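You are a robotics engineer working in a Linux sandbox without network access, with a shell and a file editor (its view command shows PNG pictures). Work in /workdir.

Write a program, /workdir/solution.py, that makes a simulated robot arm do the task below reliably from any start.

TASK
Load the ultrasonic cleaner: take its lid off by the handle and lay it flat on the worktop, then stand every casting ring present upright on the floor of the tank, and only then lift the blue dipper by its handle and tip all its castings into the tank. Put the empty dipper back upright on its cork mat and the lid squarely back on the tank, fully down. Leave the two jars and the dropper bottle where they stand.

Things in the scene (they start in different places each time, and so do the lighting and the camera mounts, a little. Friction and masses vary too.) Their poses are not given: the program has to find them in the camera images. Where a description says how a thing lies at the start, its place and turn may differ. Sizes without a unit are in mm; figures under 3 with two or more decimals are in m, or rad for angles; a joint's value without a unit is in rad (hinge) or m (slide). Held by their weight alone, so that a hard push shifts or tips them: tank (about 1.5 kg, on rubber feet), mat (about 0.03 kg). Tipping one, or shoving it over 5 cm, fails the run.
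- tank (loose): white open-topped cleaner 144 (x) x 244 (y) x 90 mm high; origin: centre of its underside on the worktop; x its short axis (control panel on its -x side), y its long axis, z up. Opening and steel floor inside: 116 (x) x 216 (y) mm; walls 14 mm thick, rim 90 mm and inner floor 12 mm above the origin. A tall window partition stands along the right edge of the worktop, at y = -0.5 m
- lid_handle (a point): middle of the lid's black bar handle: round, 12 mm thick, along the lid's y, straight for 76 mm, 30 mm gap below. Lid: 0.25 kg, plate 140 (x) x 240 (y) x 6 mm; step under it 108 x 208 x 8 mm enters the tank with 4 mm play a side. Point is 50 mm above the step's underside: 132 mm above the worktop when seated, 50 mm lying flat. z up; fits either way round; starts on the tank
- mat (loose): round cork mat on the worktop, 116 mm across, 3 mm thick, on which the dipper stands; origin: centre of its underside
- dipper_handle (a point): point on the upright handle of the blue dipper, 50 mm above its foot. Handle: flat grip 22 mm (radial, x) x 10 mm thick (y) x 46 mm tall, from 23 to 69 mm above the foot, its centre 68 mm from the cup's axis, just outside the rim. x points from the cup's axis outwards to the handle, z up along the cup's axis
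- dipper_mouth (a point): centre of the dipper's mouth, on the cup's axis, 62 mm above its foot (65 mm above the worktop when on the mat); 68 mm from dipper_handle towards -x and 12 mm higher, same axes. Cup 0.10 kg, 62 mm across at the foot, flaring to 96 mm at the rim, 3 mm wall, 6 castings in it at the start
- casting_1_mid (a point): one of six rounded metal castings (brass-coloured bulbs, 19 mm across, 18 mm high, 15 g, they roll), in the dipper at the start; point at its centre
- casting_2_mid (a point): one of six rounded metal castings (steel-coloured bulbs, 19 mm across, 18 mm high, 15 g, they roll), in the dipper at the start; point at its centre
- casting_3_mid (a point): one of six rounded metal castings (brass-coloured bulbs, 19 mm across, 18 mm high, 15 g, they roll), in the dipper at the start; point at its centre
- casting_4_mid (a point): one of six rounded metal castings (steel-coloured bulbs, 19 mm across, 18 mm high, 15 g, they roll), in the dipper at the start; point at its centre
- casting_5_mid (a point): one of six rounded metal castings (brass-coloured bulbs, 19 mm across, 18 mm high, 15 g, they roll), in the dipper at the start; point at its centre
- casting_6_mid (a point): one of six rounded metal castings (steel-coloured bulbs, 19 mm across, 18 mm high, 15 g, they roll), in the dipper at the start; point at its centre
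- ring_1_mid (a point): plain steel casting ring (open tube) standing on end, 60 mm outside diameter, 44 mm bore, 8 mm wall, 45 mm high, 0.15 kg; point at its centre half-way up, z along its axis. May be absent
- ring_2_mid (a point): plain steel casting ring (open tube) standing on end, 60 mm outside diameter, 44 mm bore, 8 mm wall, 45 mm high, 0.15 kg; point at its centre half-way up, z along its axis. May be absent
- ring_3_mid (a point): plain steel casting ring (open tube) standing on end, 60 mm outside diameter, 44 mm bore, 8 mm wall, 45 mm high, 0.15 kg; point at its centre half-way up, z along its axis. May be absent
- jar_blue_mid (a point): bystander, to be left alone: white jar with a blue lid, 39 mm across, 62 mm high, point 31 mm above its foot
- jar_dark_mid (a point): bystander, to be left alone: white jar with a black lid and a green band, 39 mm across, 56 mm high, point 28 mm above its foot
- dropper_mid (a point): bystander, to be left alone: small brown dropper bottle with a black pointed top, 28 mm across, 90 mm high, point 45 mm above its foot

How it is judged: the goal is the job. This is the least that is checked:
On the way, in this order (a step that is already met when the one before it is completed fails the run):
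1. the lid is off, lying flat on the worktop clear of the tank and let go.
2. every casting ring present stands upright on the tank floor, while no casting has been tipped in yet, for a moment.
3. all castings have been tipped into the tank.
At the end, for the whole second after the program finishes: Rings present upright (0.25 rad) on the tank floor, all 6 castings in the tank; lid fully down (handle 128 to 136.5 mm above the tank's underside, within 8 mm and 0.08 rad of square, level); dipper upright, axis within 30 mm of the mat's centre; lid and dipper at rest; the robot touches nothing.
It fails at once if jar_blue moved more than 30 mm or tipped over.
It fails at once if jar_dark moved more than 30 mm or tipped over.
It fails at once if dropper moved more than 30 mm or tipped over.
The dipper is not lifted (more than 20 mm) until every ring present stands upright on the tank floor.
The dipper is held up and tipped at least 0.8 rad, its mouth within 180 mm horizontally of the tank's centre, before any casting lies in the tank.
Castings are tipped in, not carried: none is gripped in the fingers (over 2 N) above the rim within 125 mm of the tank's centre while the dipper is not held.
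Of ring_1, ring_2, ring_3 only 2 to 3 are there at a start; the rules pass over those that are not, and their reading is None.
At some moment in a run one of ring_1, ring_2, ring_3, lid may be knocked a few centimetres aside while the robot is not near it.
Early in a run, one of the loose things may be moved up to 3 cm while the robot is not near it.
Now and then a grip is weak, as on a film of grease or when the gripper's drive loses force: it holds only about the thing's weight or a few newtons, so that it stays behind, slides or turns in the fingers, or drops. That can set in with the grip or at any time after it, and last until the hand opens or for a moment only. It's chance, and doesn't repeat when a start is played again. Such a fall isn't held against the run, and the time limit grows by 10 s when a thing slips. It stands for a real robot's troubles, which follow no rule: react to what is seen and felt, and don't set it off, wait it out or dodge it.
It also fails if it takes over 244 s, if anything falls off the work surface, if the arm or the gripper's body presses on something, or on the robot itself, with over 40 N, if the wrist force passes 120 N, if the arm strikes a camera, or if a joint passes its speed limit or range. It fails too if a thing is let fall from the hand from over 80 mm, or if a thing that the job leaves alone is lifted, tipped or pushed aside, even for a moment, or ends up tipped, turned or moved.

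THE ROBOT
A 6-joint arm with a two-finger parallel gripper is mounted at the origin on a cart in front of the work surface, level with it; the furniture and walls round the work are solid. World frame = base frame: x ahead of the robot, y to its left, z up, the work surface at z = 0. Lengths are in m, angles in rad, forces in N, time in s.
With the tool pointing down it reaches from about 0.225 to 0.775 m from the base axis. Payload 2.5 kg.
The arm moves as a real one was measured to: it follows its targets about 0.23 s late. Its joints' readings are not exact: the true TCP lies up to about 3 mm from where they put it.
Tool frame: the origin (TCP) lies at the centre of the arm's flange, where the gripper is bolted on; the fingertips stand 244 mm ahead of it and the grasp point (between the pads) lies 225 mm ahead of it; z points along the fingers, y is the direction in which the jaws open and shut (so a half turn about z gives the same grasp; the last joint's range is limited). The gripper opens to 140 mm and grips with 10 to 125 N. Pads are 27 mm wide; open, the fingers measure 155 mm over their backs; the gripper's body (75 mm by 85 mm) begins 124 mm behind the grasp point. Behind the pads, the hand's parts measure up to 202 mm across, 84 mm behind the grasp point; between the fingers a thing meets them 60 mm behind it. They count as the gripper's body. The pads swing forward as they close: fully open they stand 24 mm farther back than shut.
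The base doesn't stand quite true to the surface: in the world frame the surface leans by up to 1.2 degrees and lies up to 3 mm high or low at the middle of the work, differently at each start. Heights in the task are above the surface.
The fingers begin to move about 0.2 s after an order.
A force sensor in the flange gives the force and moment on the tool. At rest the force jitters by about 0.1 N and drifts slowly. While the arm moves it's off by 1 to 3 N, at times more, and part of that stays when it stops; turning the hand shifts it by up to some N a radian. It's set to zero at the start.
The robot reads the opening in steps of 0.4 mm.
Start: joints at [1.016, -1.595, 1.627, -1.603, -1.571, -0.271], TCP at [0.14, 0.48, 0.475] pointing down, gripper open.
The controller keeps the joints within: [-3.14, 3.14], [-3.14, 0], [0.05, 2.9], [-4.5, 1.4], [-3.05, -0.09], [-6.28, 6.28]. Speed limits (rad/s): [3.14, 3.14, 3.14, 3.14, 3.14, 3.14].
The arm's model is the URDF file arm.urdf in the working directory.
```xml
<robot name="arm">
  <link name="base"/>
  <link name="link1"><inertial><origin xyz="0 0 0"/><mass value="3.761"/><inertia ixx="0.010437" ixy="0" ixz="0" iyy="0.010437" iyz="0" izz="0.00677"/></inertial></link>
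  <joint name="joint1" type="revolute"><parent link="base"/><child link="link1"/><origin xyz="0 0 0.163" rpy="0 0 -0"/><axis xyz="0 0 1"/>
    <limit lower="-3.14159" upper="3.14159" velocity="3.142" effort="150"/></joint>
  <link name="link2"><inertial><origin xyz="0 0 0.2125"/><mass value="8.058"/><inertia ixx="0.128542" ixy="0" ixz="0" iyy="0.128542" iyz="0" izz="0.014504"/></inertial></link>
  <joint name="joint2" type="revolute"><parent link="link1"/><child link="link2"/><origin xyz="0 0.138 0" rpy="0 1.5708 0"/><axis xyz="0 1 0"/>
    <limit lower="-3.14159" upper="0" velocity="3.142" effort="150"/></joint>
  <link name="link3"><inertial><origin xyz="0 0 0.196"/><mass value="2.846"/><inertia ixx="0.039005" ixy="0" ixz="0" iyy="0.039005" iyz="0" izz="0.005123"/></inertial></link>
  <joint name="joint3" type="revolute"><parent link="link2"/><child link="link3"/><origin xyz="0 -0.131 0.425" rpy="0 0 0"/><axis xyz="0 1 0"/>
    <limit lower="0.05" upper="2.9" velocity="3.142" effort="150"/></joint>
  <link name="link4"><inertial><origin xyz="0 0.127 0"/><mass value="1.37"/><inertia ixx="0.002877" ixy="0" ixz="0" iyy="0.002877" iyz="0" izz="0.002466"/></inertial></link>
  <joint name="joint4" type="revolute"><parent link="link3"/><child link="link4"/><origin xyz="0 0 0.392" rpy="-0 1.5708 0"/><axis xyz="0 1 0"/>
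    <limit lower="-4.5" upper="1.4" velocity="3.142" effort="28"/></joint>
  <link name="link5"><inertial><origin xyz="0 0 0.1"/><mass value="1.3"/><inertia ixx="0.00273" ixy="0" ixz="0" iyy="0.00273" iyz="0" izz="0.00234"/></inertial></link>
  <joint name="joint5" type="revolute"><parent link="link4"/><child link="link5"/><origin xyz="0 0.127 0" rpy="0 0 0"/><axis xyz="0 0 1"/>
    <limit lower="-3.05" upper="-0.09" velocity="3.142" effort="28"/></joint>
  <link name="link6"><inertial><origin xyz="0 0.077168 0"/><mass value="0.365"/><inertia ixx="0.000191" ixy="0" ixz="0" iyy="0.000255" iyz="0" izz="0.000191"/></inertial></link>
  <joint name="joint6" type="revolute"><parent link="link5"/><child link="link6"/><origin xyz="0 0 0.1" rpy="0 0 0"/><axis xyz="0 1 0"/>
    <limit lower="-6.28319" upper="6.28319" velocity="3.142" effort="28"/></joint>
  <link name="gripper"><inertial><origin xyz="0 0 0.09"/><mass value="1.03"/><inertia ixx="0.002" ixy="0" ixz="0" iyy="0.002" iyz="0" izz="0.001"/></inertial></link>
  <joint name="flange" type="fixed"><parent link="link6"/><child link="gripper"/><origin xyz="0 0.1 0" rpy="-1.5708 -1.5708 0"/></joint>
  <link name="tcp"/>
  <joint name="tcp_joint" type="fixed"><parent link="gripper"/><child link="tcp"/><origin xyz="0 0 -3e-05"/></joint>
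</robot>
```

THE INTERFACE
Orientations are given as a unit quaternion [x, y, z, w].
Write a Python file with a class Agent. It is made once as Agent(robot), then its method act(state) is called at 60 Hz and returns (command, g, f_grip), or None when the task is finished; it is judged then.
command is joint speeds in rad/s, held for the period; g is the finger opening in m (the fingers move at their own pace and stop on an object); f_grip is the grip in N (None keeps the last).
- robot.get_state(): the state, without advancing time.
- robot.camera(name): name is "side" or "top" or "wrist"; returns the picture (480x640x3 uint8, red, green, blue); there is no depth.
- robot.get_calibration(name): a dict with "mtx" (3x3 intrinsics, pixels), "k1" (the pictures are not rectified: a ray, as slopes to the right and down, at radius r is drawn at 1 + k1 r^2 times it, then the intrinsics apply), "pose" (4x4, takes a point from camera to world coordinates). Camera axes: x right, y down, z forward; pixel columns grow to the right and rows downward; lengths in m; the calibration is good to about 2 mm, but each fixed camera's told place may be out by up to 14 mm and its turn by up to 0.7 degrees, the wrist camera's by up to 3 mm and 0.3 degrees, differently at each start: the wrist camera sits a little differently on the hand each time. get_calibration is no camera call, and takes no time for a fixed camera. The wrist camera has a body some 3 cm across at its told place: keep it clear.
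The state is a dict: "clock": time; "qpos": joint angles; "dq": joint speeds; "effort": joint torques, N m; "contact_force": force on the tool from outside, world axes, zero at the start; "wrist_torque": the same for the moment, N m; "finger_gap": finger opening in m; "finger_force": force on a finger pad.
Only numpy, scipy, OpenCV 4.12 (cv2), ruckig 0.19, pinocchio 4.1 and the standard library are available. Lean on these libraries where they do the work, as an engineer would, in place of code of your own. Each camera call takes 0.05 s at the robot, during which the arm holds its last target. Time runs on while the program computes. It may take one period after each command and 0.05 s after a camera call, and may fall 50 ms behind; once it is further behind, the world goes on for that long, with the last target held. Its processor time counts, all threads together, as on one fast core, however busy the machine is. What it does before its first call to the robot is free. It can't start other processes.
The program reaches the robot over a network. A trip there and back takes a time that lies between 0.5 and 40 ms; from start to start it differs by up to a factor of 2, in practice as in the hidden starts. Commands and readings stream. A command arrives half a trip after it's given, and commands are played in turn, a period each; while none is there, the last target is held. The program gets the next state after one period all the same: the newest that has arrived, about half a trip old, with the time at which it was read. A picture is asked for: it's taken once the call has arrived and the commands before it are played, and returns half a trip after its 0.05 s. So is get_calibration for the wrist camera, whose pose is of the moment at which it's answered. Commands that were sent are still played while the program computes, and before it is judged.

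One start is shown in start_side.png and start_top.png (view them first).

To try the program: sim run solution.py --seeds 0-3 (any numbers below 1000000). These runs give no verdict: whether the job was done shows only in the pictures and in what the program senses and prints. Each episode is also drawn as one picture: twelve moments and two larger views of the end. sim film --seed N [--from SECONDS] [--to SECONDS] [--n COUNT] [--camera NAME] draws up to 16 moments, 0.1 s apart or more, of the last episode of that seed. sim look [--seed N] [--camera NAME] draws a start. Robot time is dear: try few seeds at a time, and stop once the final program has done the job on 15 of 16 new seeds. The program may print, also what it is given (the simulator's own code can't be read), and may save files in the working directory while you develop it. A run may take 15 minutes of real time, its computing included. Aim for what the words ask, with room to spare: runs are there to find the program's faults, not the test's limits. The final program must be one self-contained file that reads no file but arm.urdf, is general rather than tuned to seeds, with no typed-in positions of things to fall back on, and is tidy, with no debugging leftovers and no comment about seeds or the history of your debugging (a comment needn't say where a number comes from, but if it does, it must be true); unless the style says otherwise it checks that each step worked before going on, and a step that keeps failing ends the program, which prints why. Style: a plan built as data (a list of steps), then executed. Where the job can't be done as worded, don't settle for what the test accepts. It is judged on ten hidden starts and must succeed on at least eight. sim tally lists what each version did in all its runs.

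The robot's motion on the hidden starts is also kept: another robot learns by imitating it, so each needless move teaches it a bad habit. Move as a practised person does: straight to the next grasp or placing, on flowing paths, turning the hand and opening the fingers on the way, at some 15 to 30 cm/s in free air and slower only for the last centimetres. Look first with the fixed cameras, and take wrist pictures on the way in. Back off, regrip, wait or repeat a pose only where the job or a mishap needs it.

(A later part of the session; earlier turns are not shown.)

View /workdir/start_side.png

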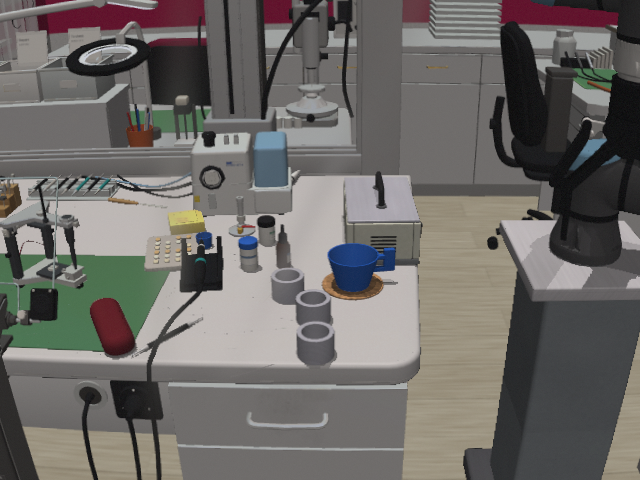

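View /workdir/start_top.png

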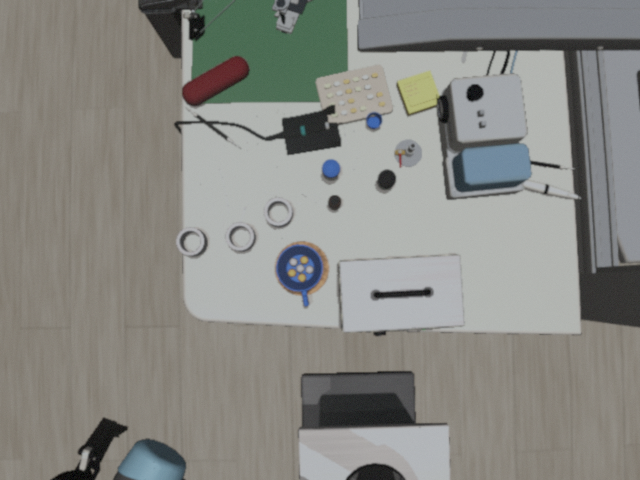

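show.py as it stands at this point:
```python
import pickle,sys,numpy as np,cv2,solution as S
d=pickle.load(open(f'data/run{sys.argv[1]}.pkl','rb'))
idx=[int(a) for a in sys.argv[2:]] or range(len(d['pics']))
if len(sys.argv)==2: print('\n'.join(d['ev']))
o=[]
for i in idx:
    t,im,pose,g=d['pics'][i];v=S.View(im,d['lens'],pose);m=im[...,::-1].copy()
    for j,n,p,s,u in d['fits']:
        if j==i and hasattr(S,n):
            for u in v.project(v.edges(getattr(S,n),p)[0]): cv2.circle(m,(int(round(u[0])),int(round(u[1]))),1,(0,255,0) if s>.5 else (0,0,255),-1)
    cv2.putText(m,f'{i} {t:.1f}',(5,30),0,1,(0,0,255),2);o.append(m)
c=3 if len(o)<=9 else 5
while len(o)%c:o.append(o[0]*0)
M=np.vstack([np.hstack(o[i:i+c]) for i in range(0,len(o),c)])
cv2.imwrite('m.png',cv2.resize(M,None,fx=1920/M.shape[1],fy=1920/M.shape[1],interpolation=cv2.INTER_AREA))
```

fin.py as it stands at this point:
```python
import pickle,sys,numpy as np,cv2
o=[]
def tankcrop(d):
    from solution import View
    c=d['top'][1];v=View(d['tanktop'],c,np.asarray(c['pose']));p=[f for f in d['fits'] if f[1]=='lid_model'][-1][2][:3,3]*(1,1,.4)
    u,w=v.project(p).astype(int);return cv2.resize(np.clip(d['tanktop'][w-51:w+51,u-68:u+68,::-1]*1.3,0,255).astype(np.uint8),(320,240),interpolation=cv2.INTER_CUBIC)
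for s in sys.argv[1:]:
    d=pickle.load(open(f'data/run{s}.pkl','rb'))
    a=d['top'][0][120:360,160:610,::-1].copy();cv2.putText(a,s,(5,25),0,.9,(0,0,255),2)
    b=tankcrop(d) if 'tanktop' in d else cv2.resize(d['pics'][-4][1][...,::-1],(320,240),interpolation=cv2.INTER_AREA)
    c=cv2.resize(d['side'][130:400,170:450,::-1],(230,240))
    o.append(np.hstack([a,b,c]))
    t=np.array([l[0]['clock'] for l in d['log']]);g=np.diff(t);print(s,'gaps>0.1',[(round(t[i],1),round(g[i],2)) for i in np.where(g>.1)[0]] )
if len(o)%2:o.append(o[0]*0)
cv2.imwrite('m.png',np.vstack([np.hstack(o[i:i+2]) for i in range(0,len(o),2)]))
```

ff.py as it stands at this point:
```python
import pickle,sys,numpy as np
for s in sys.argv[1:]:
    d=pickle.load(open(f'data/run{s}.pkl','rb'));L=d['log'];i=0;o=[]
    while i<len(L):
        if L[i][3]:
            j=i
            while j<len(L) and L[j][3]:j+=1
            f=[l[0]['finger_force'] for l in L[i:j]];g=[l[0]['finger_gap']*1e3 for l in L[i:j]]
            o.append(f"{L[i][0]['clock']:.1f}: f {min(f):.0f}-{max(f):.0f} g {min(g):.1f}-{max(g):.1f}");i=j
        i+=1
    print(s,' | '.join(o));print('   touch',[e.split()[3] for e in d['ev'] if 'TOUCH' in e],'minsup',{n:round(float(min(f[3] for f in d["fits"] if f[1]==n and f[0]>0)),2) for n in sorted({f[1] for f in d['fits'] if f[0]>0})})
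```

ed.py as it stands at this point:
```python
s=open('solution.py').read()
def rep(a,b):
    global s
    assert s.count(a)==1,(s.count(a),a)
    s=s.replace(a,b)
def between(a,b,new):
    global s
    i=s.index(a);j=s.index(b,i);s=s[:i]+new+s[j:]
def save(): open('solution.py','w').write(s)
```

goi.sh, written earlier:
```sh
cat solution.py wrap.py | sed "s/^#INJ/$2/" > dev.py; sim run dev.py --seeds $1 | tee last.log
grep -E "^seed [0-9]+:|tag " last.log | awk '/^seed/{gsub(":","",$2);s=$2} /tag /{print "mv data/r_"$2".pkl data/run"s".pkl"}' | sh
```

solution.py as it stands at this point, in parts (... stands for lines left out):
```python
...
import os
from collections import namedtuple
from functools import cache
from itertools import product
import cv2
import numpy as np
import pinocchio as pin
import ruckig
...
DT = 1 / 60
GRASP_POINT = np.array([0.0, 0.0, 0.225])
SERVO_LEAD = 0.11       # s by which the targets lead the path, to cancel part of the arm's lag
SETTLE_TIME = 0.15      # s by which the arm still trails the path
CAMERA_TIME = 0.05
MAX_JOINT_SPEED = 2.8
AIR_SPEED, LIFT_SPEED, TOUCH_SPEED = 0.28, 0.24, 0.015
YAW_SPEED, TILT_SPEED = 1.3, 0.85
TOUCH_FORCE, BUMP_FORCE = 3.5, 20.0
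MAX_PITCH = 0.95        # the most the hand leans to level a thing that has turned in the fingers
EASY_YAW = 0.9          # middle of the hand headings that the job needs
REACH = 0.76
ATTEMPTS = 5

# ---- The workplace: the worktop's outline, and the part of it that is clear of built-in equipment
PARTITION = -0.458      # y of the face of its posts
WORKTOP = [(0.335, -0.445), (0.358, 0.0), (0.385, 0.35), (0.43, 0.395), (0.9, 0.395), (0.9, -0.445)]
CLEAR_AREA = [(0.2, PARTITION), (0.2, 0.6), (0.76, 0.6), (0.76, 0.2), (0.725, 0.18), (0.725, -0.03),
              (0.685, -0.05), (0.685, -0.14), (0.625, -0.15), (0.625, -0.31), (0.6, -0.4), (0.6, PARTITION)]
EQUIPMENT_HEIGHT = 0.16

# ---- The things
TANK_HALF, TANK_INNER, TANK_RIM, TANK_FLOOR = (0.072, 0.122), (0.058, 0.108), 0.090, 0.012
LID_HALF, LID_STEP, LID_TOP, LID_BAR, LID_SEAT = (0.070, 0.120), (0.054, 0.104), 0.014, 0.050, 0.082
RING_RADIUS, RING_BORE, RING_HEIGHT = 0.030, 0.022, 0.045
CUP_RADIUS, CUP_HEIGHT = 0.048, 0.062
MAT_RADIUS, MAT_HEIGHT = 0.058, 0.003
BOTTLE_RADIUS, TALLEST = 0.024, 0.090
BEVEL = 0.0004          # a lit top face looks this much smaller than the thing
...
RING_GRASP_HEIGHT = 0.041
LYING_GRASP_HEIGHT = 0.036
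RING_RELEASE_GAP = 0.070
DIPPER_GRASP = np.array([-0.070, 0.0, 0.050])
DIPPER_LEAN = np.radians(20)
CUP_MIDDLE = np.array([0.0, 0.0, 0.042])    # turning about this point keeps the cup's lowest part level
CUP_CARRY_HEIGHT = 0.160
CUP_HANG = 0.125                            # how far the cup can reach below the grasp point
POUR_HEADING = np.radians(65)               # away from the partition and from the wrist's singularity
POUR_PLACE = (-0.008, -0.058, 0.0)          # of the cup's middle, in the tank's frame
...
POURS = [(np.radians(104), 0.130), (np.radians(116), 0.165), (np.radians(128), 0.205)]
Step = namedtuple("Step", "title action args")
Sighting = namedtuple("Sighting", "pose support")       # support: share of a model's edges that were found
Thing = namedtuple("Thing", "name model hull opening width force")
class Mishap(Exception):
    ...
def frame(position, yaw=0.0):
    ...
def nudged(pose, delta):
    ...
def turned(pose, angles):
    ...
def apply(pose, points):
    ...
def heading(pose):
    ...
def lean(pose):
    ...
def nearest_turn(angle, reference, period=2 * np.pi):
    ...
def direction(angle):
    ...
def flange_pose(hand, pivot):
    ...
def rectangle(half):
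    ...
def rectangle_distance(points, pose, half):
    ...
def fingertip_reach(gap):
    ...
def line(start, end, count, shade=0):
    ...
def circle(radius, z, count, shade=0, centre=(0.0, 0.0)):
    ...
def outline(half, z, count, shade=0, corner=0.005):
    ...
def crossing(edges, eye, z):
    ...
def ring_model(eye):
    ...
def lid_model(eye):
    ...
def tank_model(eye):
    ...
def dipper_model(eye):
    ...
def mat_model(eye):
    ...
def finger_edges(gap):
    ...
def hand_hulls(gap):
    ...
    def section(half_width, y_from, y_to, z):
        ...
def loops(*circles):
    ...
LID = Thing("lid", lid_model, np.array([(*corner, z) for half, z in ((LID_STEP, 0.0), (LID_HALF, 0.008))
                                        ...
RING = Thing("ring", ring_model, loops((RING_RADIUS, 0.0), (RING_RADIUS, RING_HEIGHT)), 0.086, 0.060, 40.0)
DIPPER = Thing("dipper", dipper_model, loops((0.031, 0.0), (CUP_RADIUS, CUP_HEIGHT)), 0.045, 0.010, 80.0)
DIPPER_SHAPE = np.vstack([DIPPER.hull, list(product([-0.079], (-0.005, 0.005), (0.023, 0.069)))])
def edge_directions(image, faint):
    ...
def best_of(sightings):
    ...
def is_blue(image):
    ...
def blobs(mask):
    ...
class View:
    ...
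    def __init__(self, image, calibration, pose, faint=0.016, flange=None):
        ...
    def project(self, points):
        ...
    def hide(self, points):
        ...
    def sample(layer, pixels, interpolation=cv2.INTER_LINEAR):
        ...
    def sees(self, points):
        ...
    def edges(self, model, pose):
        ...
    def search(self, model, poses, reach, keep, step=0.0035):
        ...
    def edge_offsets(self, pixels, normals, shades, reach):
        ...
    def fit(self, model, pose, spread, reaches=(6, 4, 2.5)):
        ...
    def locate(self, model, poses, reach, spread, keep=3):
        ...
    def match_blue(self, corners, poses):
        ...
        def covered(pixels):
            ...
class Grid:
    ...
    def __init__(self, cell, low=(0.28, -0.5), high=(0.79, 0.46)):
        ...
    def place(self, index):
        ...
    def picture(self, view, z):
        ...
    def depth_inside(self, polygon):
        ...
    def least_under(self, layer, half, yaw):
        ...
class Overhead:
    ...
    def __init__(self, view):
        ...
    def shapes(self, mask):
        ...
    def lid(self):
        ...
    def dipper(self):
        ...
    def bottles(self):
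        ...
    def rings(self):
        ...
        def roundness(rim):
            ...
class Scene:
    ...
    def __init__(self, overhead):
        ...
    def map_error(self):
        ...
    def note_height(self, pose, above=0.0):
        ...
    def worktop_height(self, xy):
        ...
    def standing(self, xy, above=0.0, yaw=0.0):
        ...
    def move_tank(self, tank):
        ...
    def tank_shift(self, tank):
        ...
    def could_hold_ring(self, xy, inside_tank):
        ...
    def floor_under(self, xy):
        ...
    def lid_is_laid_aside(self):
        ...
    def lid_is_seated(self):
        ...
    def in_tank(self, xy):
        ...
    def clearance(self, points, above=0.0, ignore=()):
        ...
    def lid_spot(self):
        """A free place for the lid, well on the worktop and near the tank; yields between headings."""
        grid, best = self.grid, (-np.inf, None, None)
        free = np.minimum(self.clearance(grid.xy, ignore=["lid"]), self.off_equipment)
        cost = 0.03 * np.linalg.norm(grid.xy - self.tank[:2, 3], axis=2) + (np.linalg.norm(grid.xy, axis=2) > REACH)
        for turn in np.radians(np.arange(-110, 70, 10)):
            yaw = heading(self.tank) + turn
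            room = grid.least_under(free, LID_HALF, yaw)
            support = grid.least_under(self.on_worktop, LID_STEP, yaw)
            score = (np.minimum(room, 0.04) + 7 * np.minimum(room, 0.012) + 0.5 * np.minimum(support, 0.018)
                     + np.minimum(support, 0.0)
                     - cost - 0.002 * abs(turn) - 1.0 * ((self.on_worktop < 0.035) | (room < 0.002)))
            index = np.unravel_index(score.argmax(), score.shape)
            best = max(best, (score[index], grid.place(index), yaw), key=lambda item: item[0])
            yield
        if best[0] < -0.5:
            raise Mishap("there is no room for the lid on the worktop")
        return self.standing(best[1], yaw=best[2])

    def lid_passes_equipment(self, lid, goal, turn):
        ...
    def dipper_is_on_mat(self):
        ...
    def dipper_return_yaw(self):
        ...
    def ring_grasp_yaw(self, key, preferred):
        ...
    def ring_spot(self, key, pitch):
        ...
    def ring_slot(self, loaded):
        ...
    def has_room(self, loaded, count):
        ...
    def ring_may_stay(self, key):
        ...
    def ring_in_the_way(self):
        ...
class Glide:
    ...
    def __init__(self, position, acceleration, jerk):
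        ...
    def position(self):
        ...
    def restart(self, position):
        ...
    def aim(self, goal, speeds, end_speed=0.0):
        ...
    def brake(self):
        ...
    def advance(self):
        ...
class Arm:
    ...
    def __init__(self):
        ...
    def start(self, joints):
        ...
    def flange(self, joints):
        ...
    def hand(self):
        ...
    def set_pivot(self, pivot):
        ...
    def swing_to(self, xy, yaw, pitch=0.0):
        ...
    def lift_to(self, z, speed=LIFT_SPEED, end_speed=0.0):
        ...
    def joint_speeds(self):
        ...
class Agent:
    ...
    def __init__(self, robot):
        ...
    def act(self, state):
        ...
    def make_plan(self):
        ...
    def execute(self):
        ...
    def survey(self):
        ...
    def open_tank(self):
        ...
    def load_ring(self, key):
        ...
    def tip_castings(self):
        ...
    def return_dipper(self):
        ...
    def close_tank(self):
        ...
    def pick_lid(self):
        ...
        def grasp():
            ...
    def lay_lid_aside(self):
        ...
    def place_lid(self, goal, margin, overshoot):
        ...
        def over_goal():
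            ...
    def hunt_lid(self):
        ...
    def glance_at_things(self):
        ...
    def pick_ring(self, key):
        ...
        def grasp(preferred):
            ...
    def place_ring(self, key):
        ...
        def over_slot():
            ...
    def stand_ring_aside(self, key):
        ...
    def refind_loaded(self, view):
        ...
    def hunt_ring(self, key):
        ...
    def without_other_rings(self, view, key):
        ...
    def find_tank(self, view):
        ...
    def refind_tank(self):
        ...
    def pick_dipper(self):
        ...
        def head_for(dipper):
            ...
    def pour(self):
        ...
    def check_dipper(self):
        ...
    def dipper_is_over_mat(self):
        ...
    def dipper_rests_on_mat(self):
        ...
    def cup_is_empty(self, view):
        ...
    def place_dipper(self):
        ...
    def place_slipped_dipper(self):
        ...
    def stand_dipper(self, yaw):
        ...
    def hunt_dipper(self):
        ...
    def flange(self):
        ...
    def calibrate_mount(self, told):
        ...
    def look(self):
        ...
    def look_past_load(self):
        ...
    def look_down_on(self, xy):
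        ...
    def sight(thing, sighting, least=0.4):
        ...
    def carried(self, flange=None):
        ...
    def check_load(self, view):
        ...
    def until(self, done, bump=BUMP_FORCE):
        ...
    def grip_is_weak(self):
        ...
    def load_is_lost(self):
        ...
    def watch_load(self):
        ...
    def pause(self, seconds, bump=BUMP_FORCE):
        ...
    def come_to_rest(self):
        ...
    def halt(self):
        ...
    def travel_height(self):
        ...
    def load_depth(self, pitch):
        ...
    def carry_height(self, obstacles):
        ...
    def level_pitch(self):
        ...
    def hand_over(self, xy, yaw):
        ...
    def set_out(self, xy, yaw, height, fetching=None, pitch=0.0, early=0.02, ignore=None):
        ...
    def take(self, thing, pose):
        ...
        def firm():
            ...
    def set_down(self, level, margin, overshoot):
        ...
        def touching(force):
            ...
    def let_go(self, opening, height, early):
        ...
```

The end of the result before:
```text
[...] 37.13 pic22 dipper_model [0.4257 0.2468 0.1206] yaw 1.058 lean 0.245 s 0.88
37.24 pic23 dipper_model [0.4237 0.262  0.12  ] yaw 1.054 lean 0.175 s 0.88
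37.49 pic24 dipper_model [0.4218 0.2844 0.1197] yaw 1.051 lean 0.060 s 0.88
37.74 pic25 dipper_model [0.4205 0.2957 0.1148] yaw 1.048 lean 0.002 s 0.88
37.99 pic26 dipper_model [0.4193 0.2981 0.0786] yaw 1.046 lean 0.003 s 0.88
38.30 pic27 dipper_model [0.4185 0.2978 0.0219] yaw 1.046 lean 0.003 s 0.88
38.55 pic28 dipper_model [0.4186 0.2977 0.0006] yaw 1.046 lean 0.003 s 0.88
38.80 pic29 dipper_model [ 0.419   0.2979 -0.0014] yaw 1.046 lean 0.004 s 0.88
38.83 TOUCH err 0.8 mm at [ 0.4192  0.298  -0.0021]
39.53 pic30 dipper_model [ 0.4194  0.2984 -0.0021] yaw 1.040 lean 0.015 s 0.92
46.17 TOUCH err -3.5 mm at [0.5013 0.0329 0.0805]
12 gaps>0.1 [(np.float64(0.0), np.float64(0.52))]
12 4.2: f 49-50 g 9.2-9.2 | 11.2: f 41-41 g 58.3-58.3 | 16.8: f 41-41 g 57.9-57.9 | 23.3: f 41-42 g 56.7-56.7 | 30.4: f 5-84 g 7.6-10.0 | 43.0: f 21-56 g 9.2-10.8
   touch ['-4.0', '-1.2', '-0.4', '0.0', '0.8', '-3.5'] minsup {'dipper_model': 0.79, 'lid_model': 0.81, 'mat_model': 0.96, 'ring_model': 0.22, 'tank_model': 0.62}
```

```bash
cd /workdir; sh goi.sh 11 "INJ={'2310e2':[(4,5.6,19,0.00997,10)]}"; sim tally | tail -2; python show.py 11 | grep -E "dipper|TOUCH"|tail -32; python fin.py 11; python ff.py 11
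```

```text
seed 11: ran (38.15 s, 0.76 s of it while the program computed)
  peaks (forces smoothed over 0.04 s; joint_speed as a share of its limit): {'wrist_N': 17.3, 'joint_speed': 0.54}
  printed:
    31.6 inject (4, 5.6, 19, 0.00997, 10) [ 0.4015 -0.1249  0.156 ]
    32.5 s, stand the dipper on its mat: the dipper has slid or turned in the fingers
    35.7 s, stand the dipper on its mat: the dipper is not where it was expected
    36.0 s, stand the dipper on its mat: the dipper is not where it was expected
    36.2 s, stand the dipper on its mat: the dipper is not where it was expected
    36.5 s, stand the dipper on its mat: the dipper is not where it was expected
    Stopped: could not stand the dipper on its mat in 5 attempts.
    tag 2310e2
seed 11 drawn, picture: /workdir/pics/film_77_11.png
1 run
version 15, dev.py: 1 runs, on seeds 11; peak wrist force 17 N, highest fall 590 mm, largest shift of a thing to be left alone 0 mm
The program as it stands hasn't run.
1.87 pic0 dipper_model [ 0.4483  0.3132 -0.0043] yaw 0.859 lean 0.000 s 0.71
8.14 TOUCH err -4.5 mm at [ 0.48    0.128  -0.0079]
14.72 TOUCH err -1.6 mm at [ 0.4338 -0.0356  0.0065]
22.40 TOUCH err -1.3 mm at [ 0.4267 -0.1052  0.0068]
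24.62 pic11 dipper_model [ 0.4465  0.3142 -0.0074] yaw 0.841 lean 0.001 s 0.80
25.23 pic12 dipper_model [ 0.4468  0.3133 -0.0073] yaw 0.846 lean 0.001 s 0.92
26.36 pic13 dipper_model [0.4439 0.3099 0.0075] yaw 0.846 lean 0.071 s 0.71
28.38 pic14 dipper_model [ 0.4095 -0.1045  0.1219] yaw 1.092 lean 0.529 s 0.74
30.62 pic15 dipper_model [ 0.3984 -0.1946  0.1362] yaw 1.148 lean 1.820 s 0.67
32.02 pic16 dipper_model [ 0.4093 -0.0304  0.1422] yaw 1.118 lean 1.187 s 0.68
32.27 pic17 dipper_model [0.4145 0.0229 0.1326] yaw 1.102 lean 0.937 s 0.88
32.52 pic18 dipper_model [0.4183 0.0717 0.126 ] yaw 1.090 lean 0.774 s 0.40
32.52 pic18 dipper_model [0.4078 0.0506 0.1243] yaw 1.087 lean 1.021 s 0.87
33.36 pic19 dipper_model [0.4184 0.1451 0.1092] yaw 1.070 lean 0.704 s 0.33
33.36 pic19 dipper_model [0.3989 0.1118 0.0994] yaw 1.096 lean 1.266 s 0.53
33.36 pic19 dipper_model [0.3983 0.1088 0.0874] yaw 1.048 lean 1.150 s 0.44
35.67 pic20 dipper_model [0.4444 0.3172 0.1556] yaw 1.045 lean 0.105 s 0.22
35.67 pic20 dipper_model [0.412  0.2658 0.1338] yaw 1.052 lean 0.879 s 0.39
35.67 pic20 dipper_model [0.3959 0.2283 0.1417] yaw 1.054 lean 1.172 s 0.18
35.96 pic21 dipper_model [0.4486 0.3166 0.1556] yaw 1.026 lean 0.105 s 0.25
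35.96 pic21 dipper_model [0.4155 0.261  0.1396] yaw 1.050 lean 0.876 s 0.42
35.96 pic21 dipper_model [0.3971 0.2271 0.1415] yaw 1.053 lean 1.187 s 0.00
36.23 pic22 dipper_model [0.4437 0.3168 0.1564] yaw 1.054 lean 0.116 s 0.26
36.23 pic22 dipper_model [0.4112 0.2664 0.133 ] yaw 1.060 lean 0.899 s 0.41
36.23 pic22 dipper_model [0.3965 0.2278 0.1414] yaw 1.052 lean 1.168 s 0.00
36.52 pic23 dipper_model [0.4465 0.3158 0.1556] yaw 1.047 lean 0.104 s 0.26
36.52 pic23 dipper_model [0.4146 0.2618 0.1397] yaw 1.048 lean 0.864 s 0.41
36.52 pic23 dipper_model [0.3976 0.2273 0.1416] yaw 1.055 lean 1.171 s 0.00
11 gaps>0.1 [(np.float64(0.0), np.float64(0.52)), (np.float64(32.5), np.float64(0.12)), (np.float64(33.3), np.float64(0.13)), (np.float64(35.6), np.float64(0.12)), (np.float64(35.9), np.float64(0.13)), (np.float64(36.2), np.float64(0.13)), (np.float64(36.5), np.float64(0.12))]
11 4.7: f 49-50 g 9.2-9.2 | 11.5: f 41-41 g 57.9-57.9 | 18.3: f 41-41 g 57.9-57.9 | 25.9: f 0-84 g 7.6-10.0
   touch ['-4.5', '-1.6', '-1.3'] minsup {'dipper_model': 0.0, 'lid_model': 0.77, 'mat_model': 0.78, 'ring_model': 0.63, 'tank_model': 0.56}
```

```bash
cd /workdir; sed -i 's/PARTITION = -0.458      # y of the face of its posts/PARTITION = -0.458      # y of the face of the window partition'"'"'s posts/' solution.py; sed -n 34,62p solution.py; sim run solution.py --seeds 100-103; sim tally | tail -1
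```

```text
EASY_YAW = 0.9          # middle of the hand headings that the job needs
REACH = 0.76
ATTEMPTS = 5

# ---- The workplace: the worktop's outline, and the part of it that is clear of built-in equipment
PARTITION = -0.458      # y of the face of the window partition's posts
WORKTOP = [(0.335, -0.445), (0.358, 0.0), (0.385, 0.35), (0.43, 0.395), (0.9, 0.395), (0.9, -0.445)]
CLEAR_AREA = [(0.2, PARTITION), (0.2, 0.6), (0.76, 0.6), (0.76, 0.2), (0.725, 0.18), (0.725, -0.03),
              (0.685, -0.05), (0.685, -0.14), (0.625, -0.15), (0.625, -0.31), (0.6, -0.4), (0.6, PARTITION)]
EQUIPMENT_HEIGHT = 0.16

# ---- The things
TANK_HALF, TANK_INNER, TANK_RIM, TANK_FLOOR = (0.072, 0.122), (0.058, 0.108), 0.090, 0.012
LID_HALF, LID_STEP, LID_TOP, LID_BAR, LID_SEAT = (0.070, 0.120), (0.054, 0.104), 0.014, 0.050, 0.082
RING_RADIUS, RING_BORE, RING_HEIGHT = 0.030, 0.022, 0.045
CUP_RADIUS, CUP_HEIGHT = 0.048, 0.062
MAT_RADIUS, MAT_HEIGHT = 0.058, 0.003
BOTTLE_RADIUS, TALLEST = 0.024, 0.090
BEVEL = 0.0004          # a lit top face looks this much smaller than the thing

# ---- How they are handled
RING_GRASP_HEIGHT = 0.041
LYING_GRASP_HEIGHT = 0.036
RING_RELEASE_GAP = 0.070
DIPPER_GRASP = np.array([-0.070, 0.0, 0.050])
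DIPPER_LEAN = np.radians(20)
CUP_MIDDLE = np.array([0.0, 0.0, 0.042])    # turning about this point keeps the cup's lowest part level
CUP_CARRY_HEIGHT = 0.160
CUP_HANG = 0.125                            # how far the cup can reach below the grasp point
seed 100: ran (49.42 s, 0.5 s of it while the program computed)
  peaks (forces smoothed over 0.04 s; joint_speed as a share of its limit): {'wrist_N': 18.16, 'joint_speed': 0.64}
  printed:
    Done.
seed 101: ran (53.71 s, 0.53 s of it while the program computed)
  peaks (forces smoothed over 0.04 s; joint_speed as a share of its limit): {'wrist_N': 14.93, 'joint_speed': 0.55}
  printed:
    Done.
seed 102: ran (29.04 s, 1.54 s of it while the program computed)
  peaks (forces smoothed over 0.04 s; joint_speed as a share of its limit): {'wrist_N': 14.37, 'joint_speed': 0.42}
  printed:
    23.6 s, stand ring 3 in the tank: the ring is not where it was expected
    25.4 s, stand ring 3 in the tank: the ring is not to be seen
    26.0 s, stand ring 3 in the tank: the ring is not to be seen
    26.7 s, stand ring 3 in the tank: the ring is not to be seen
    27.3 s, stand ring 3 in the tank: the ring is not to be seen
    Stopped: could not stand ring 3 in the tank in 5 attempts.
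seed 103: ran (44.78 s, 0.43 s of it while the program computed)
  peaks (forces smoothed over 0.04 s; joint_speed as a share of its limit): {'wrist_N': 16.14, 'joint_speed': 0.72}
  printed:
    Done.
seed 100 drawn, picture: /workdir/pics/film_81_100.png
seed 101 drawn, picture: /workdir/pics/film_81_101.png
seed 102 drawn, picture: /workdir/pics/film_81_102.png
seed 103 drawn, picture: /workdir/pics/film_81_103.png
4 run
version 16, solution.py as it stands: 4 runs, on seeds 100-103; peak wrist force 18 N, highest fall 748 mm, largest shift of a thing to be left alone 0 mm
```

View /workdir/pics/film_81_102.png

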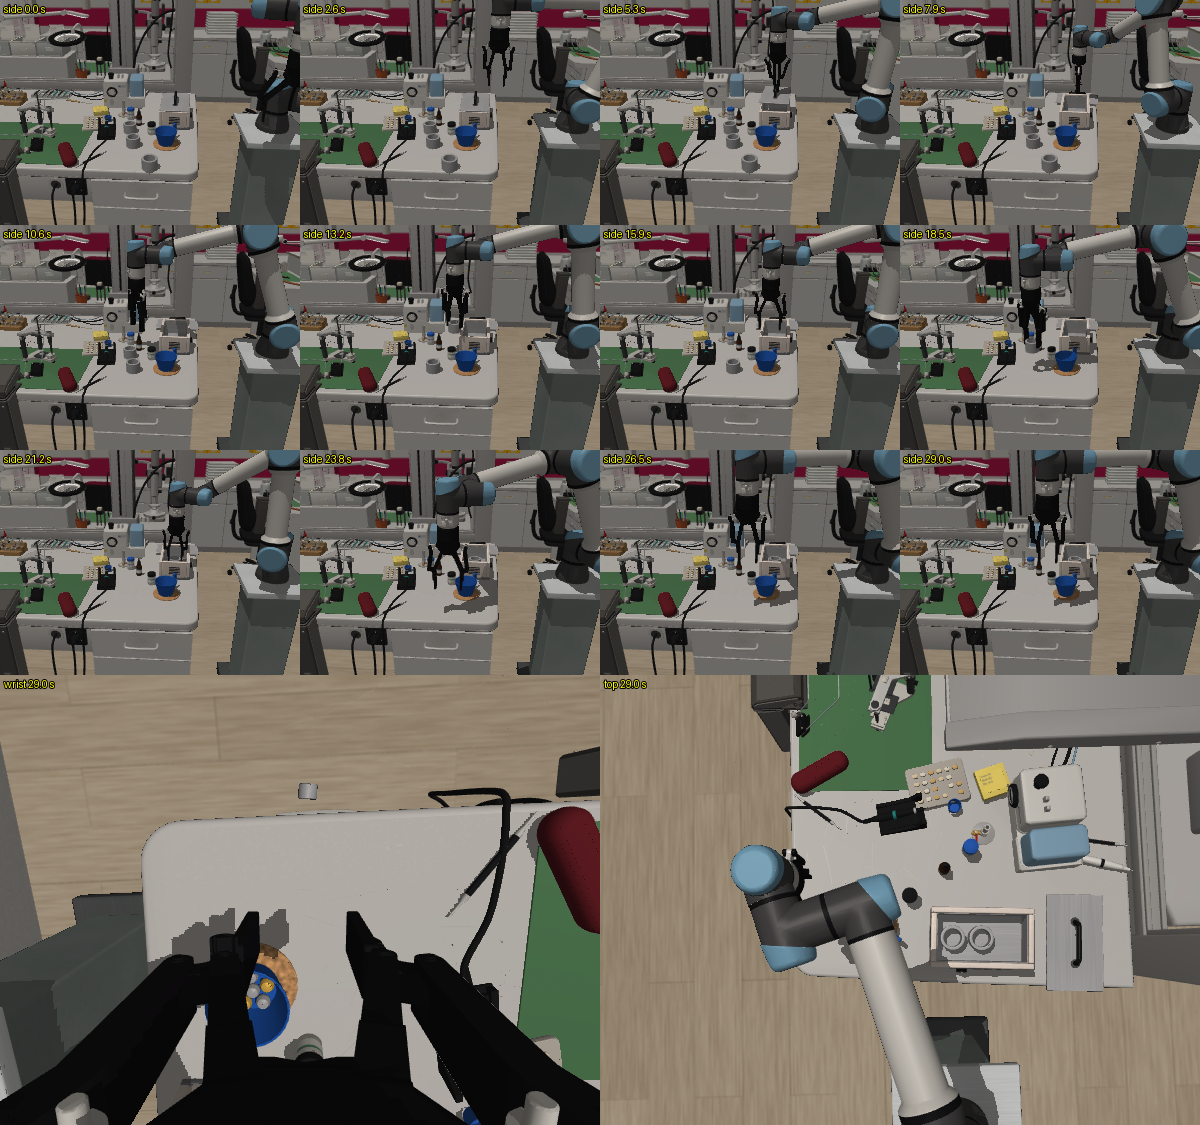

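```bash
cd /workdir; sim film --seed 102 --from 7.9 --to 10.6 --n 16 --camera top
```

```text
picture: /workdir/pics/part_7_102.png
```

View /workdir/pics/part_7_102.png

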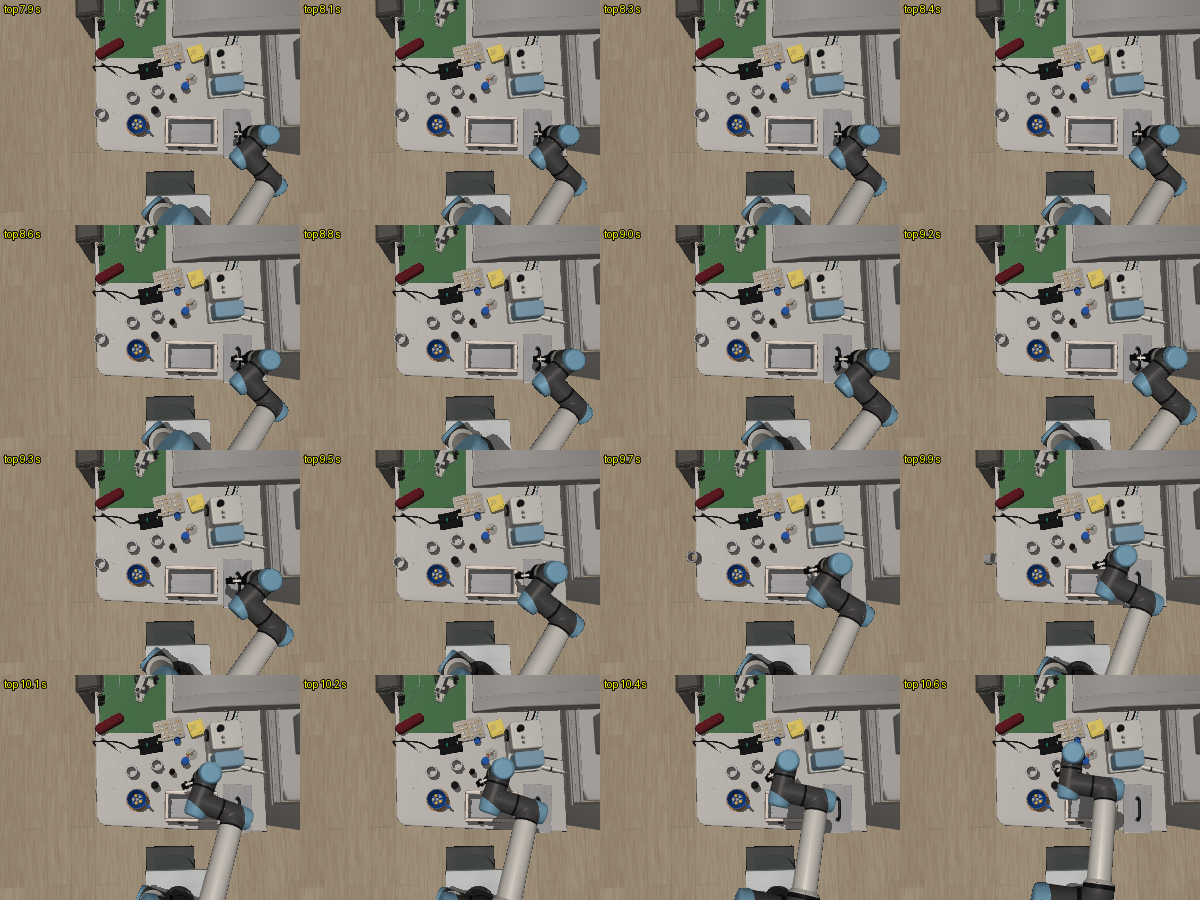

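```bash
cd /workdir; cat > ver.py <<'E'
import sys,subprocess,glob,cv2,numpy as np,os,re
rows=[]
for a in sys.argv[1:]:
    s,T=a.split(':');T=float(T)
    ims=[]
    for cam,t in (('top',T-9.3),('top',T-8.0),('side',T)):
        o=subprocess.run(f'sim film --seed {s} --from {t:.2f} --to {t:.2f} --n 1 --camera {cam}',shell=True,capture_output=True,text=True)
        ims.append(cv2.imread(re.search(r'/workdir\S+png',o.stdout).group()))
    f=cv2.imread(max(glob.glob(f'pics/film_*_{s}.png'),key=os.path.getmtime))
    print([i.shape for i in ims],f.shape)
    np.save(f'data/ver{s}.npy',np.array(ims+[f],dtype=object),allow_pickle=True)
E
python ver.py 100:49.4
```

```text
[(450, 1200, 3), (450, 1200, 3), (450, 1200, 3)] (1125, 1200, 3)
```

```bash
cd /workdir; python - <<'E'
import numpy as np,cv2
a=np.load('data/ver100.npy',allow_pickle=True)
cv2.imwrite('m.png',np.vstack([np.hstack([a[0][:,:600],a[1][:,:600]]),a[3][675:]]))
E
```

View /workdir/m.png

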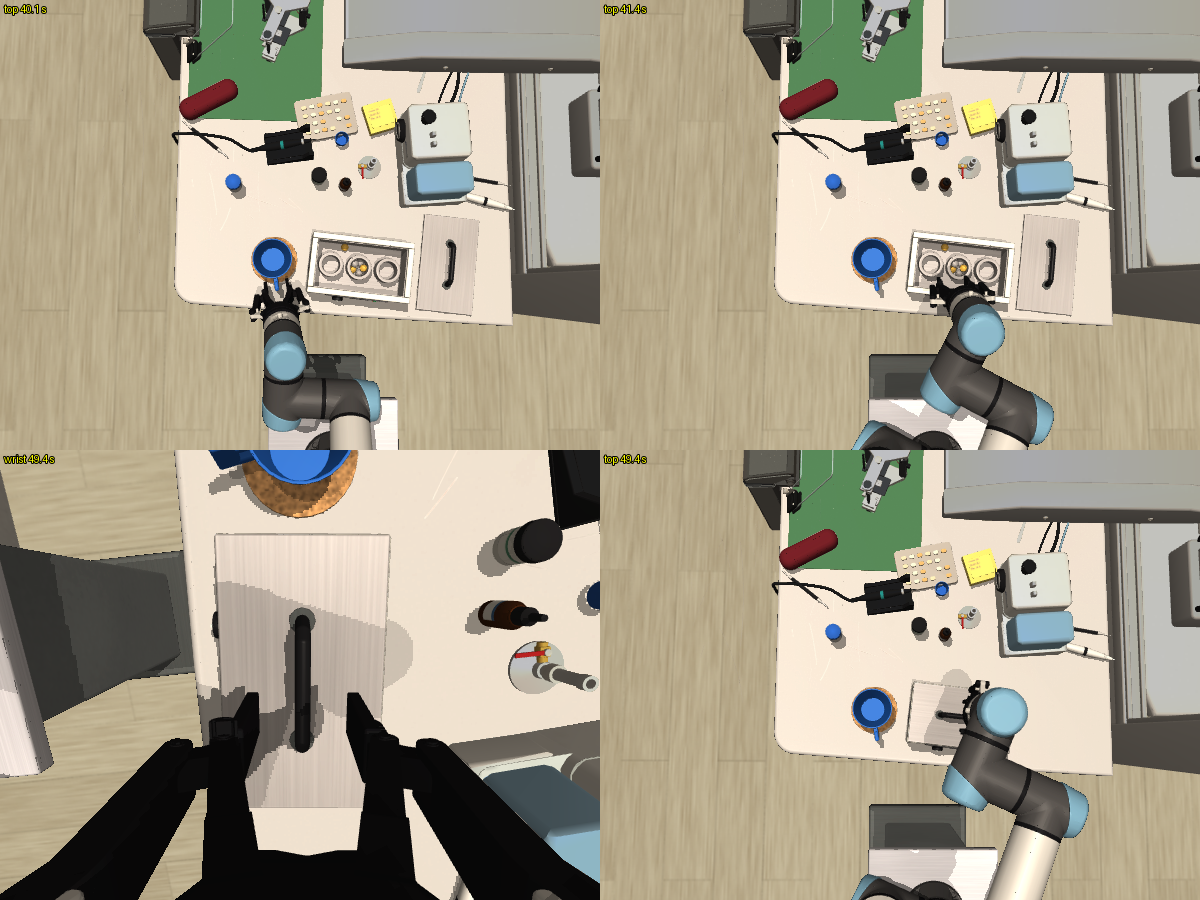

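```bash
cd /workdir; python - <<'E'
from ed import *
rep('''        """A free place for the lid, well on the worktop and near the tank; yields between headings."""
''','''        """A free place for the lid, well on the worktop and near the tank.

        Yields after each heading, so that the arm moves on during the search.
        """
''')
save()
E
cat > ver.py <<'E'
import sys,subprocess,glob,cv2,numpy as np,os,re
T={m[0]:float(m[1]) for m in re.findall(r'seed (\d+): ran \(([\d.]+) s',open('final.log').read())}
rows=[]
for s in sys.argv[1:]:
    t=T[s]-10.2
    o=subprocess.run(f'sim film --seed {s} --from {t:.2f} --to {t:.2f} --n 1 --camera top',shell=True,capture_output=True,text=True)
    a=cv2.imread(re.search(r'/workdir\S+png',o.stdout).group())
    f=cv2.imread(max(glob.glob(f'pics/film_*_{s}.png'),key=os.path.getmtime))[675:]
    a=cv2.resize(a[150:340,160:530],(740,380),interpolation=cv2.INTER_CUBIC);cv2.putText(a,s,(5,25),0,.9,(0,0,255),2)
    rows.append(np.hstack([a,cv2.resize(f[:,:600],(506,380)),cv2.resize(f[110:350,760:1130],(586,380))]))
cv2.imwrite('m.png',np.vstack(rows))
E
cat > final.log <<'E'
seed 101: ran (53.71 s
seed 103: ran (44.78 s
E
sim run solution.py --seeds 104-107 | tee -a final.log; sim tally | tail -1; python ver.py 101 103 104 105; cp m.png m2.png; python ver.py 106 107
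```

```text
seed 104: ran (42.08 s, 0.44 s of it while the program computed)
  peaks (forces smoothed over 0.04 s; joint_speed as a share of its limit): {'wrist_N': 14.97, 'joint_speed': 0.72}
  printed:
    Done.
seed 105: ran (55.96 s, 0.55 s of it while the program computed)
  peaks (forces smoothed over 0.04 s; joint_speed as a share of its limit): {'wrist_N': 16.88, 'joint_speed': 0.7}
  printed:
    19.1 s, stand ring 2 in the tank: the ring slipped from the fingers
    Done.
seed 106: ran (44.48 s, 0.47 s of it while the program computed)
  peaks (forces smoothed over 0.04 s; joint_speed as a share of its limit): {'wrist_N': 12.0, 'joint_speed': 0.76}
  printed:
    Done.
seed 107: ran (47.73 s, 0.51 s of it while the program computed)
  peaks (forces smoothed over 0.04 s; joint_speed as a share of its limit): {'wrist_N': 15.08, 'joint_speed': 0.39}
  printed:
    Done.
seed 104 drawn, picture: /workdir/pics/film_85_104.png
seed 105 drawn, picture: /workdir/pics/film_85_105.png
seed 106 drawn, picture: /workdir/pics/film_85_106.png
seed 107 drawn, picture: /workdir/pics/film_85_107.png
4 run
version 17, solution.py as it stands: 4 runs, on seeds 104-107; peak wrist force 17 N, highest fall 91 mm, largest shift of a thing to be left alone 0 mm
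```

View /workdir/m2.png

View /workdir/m.png

```bash
cd /workdir; sim film --seed 105 --from 18.0 --to 19.6 --n 16 --camera side
```

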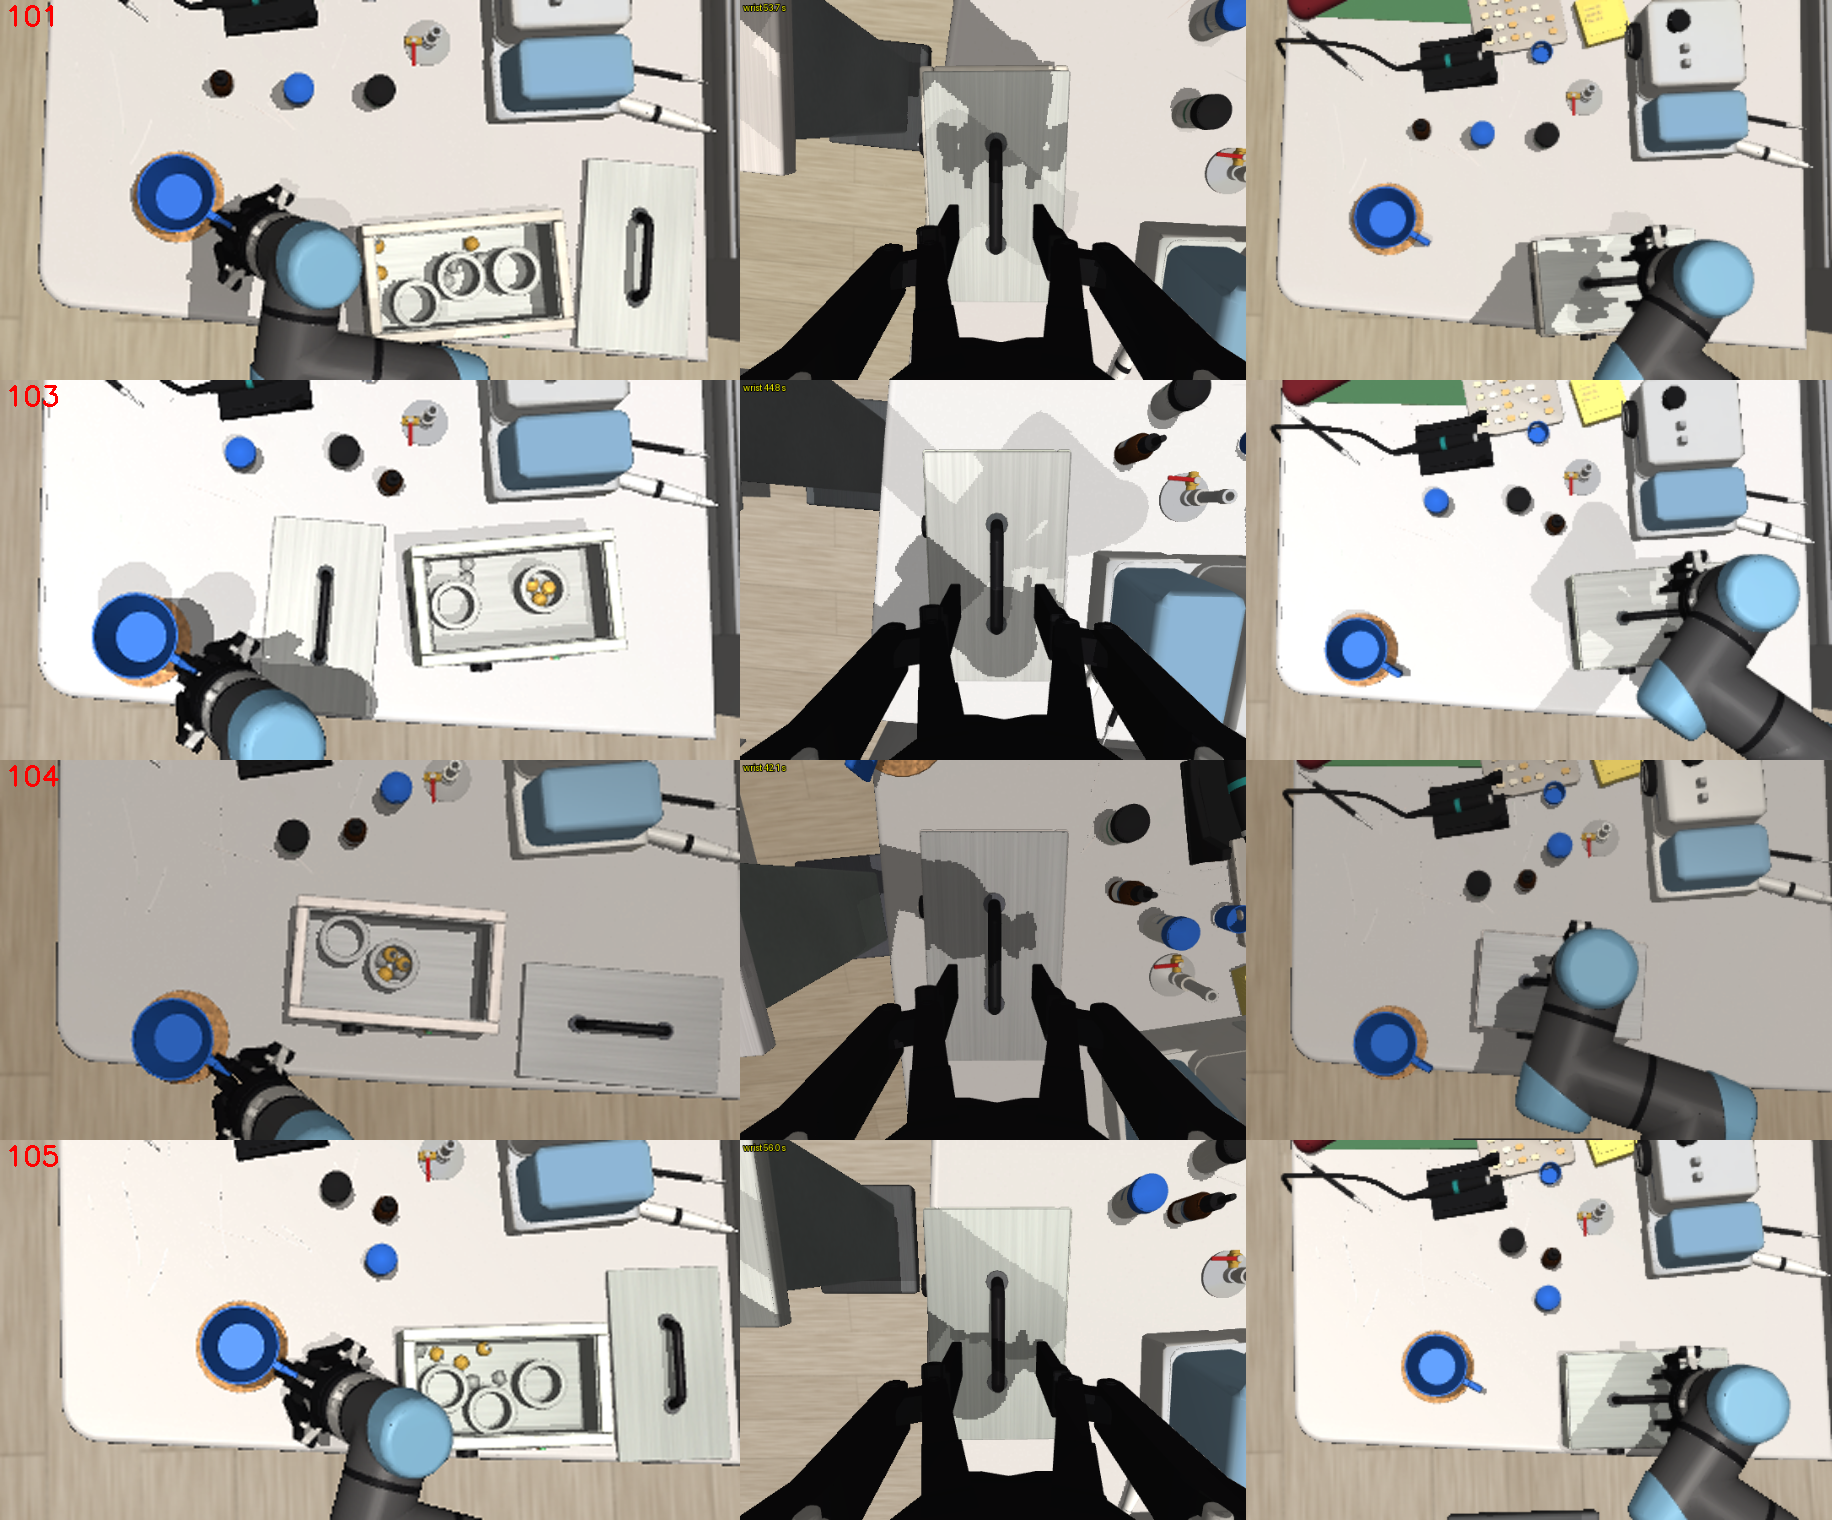

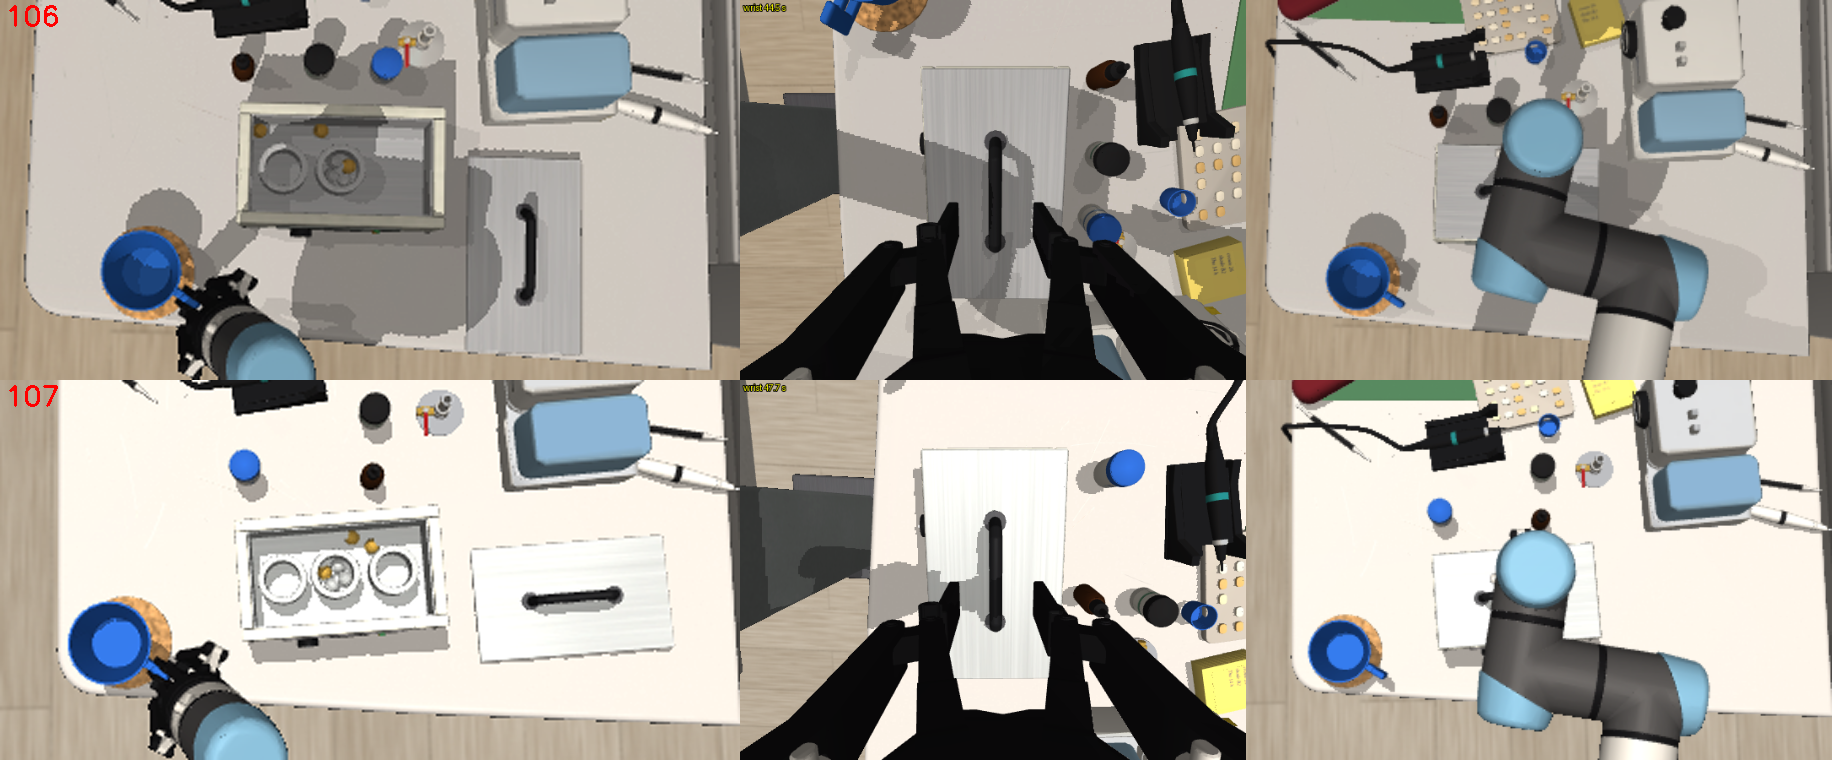

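```text
picture: /workdir/pics/part_17_105.png
```

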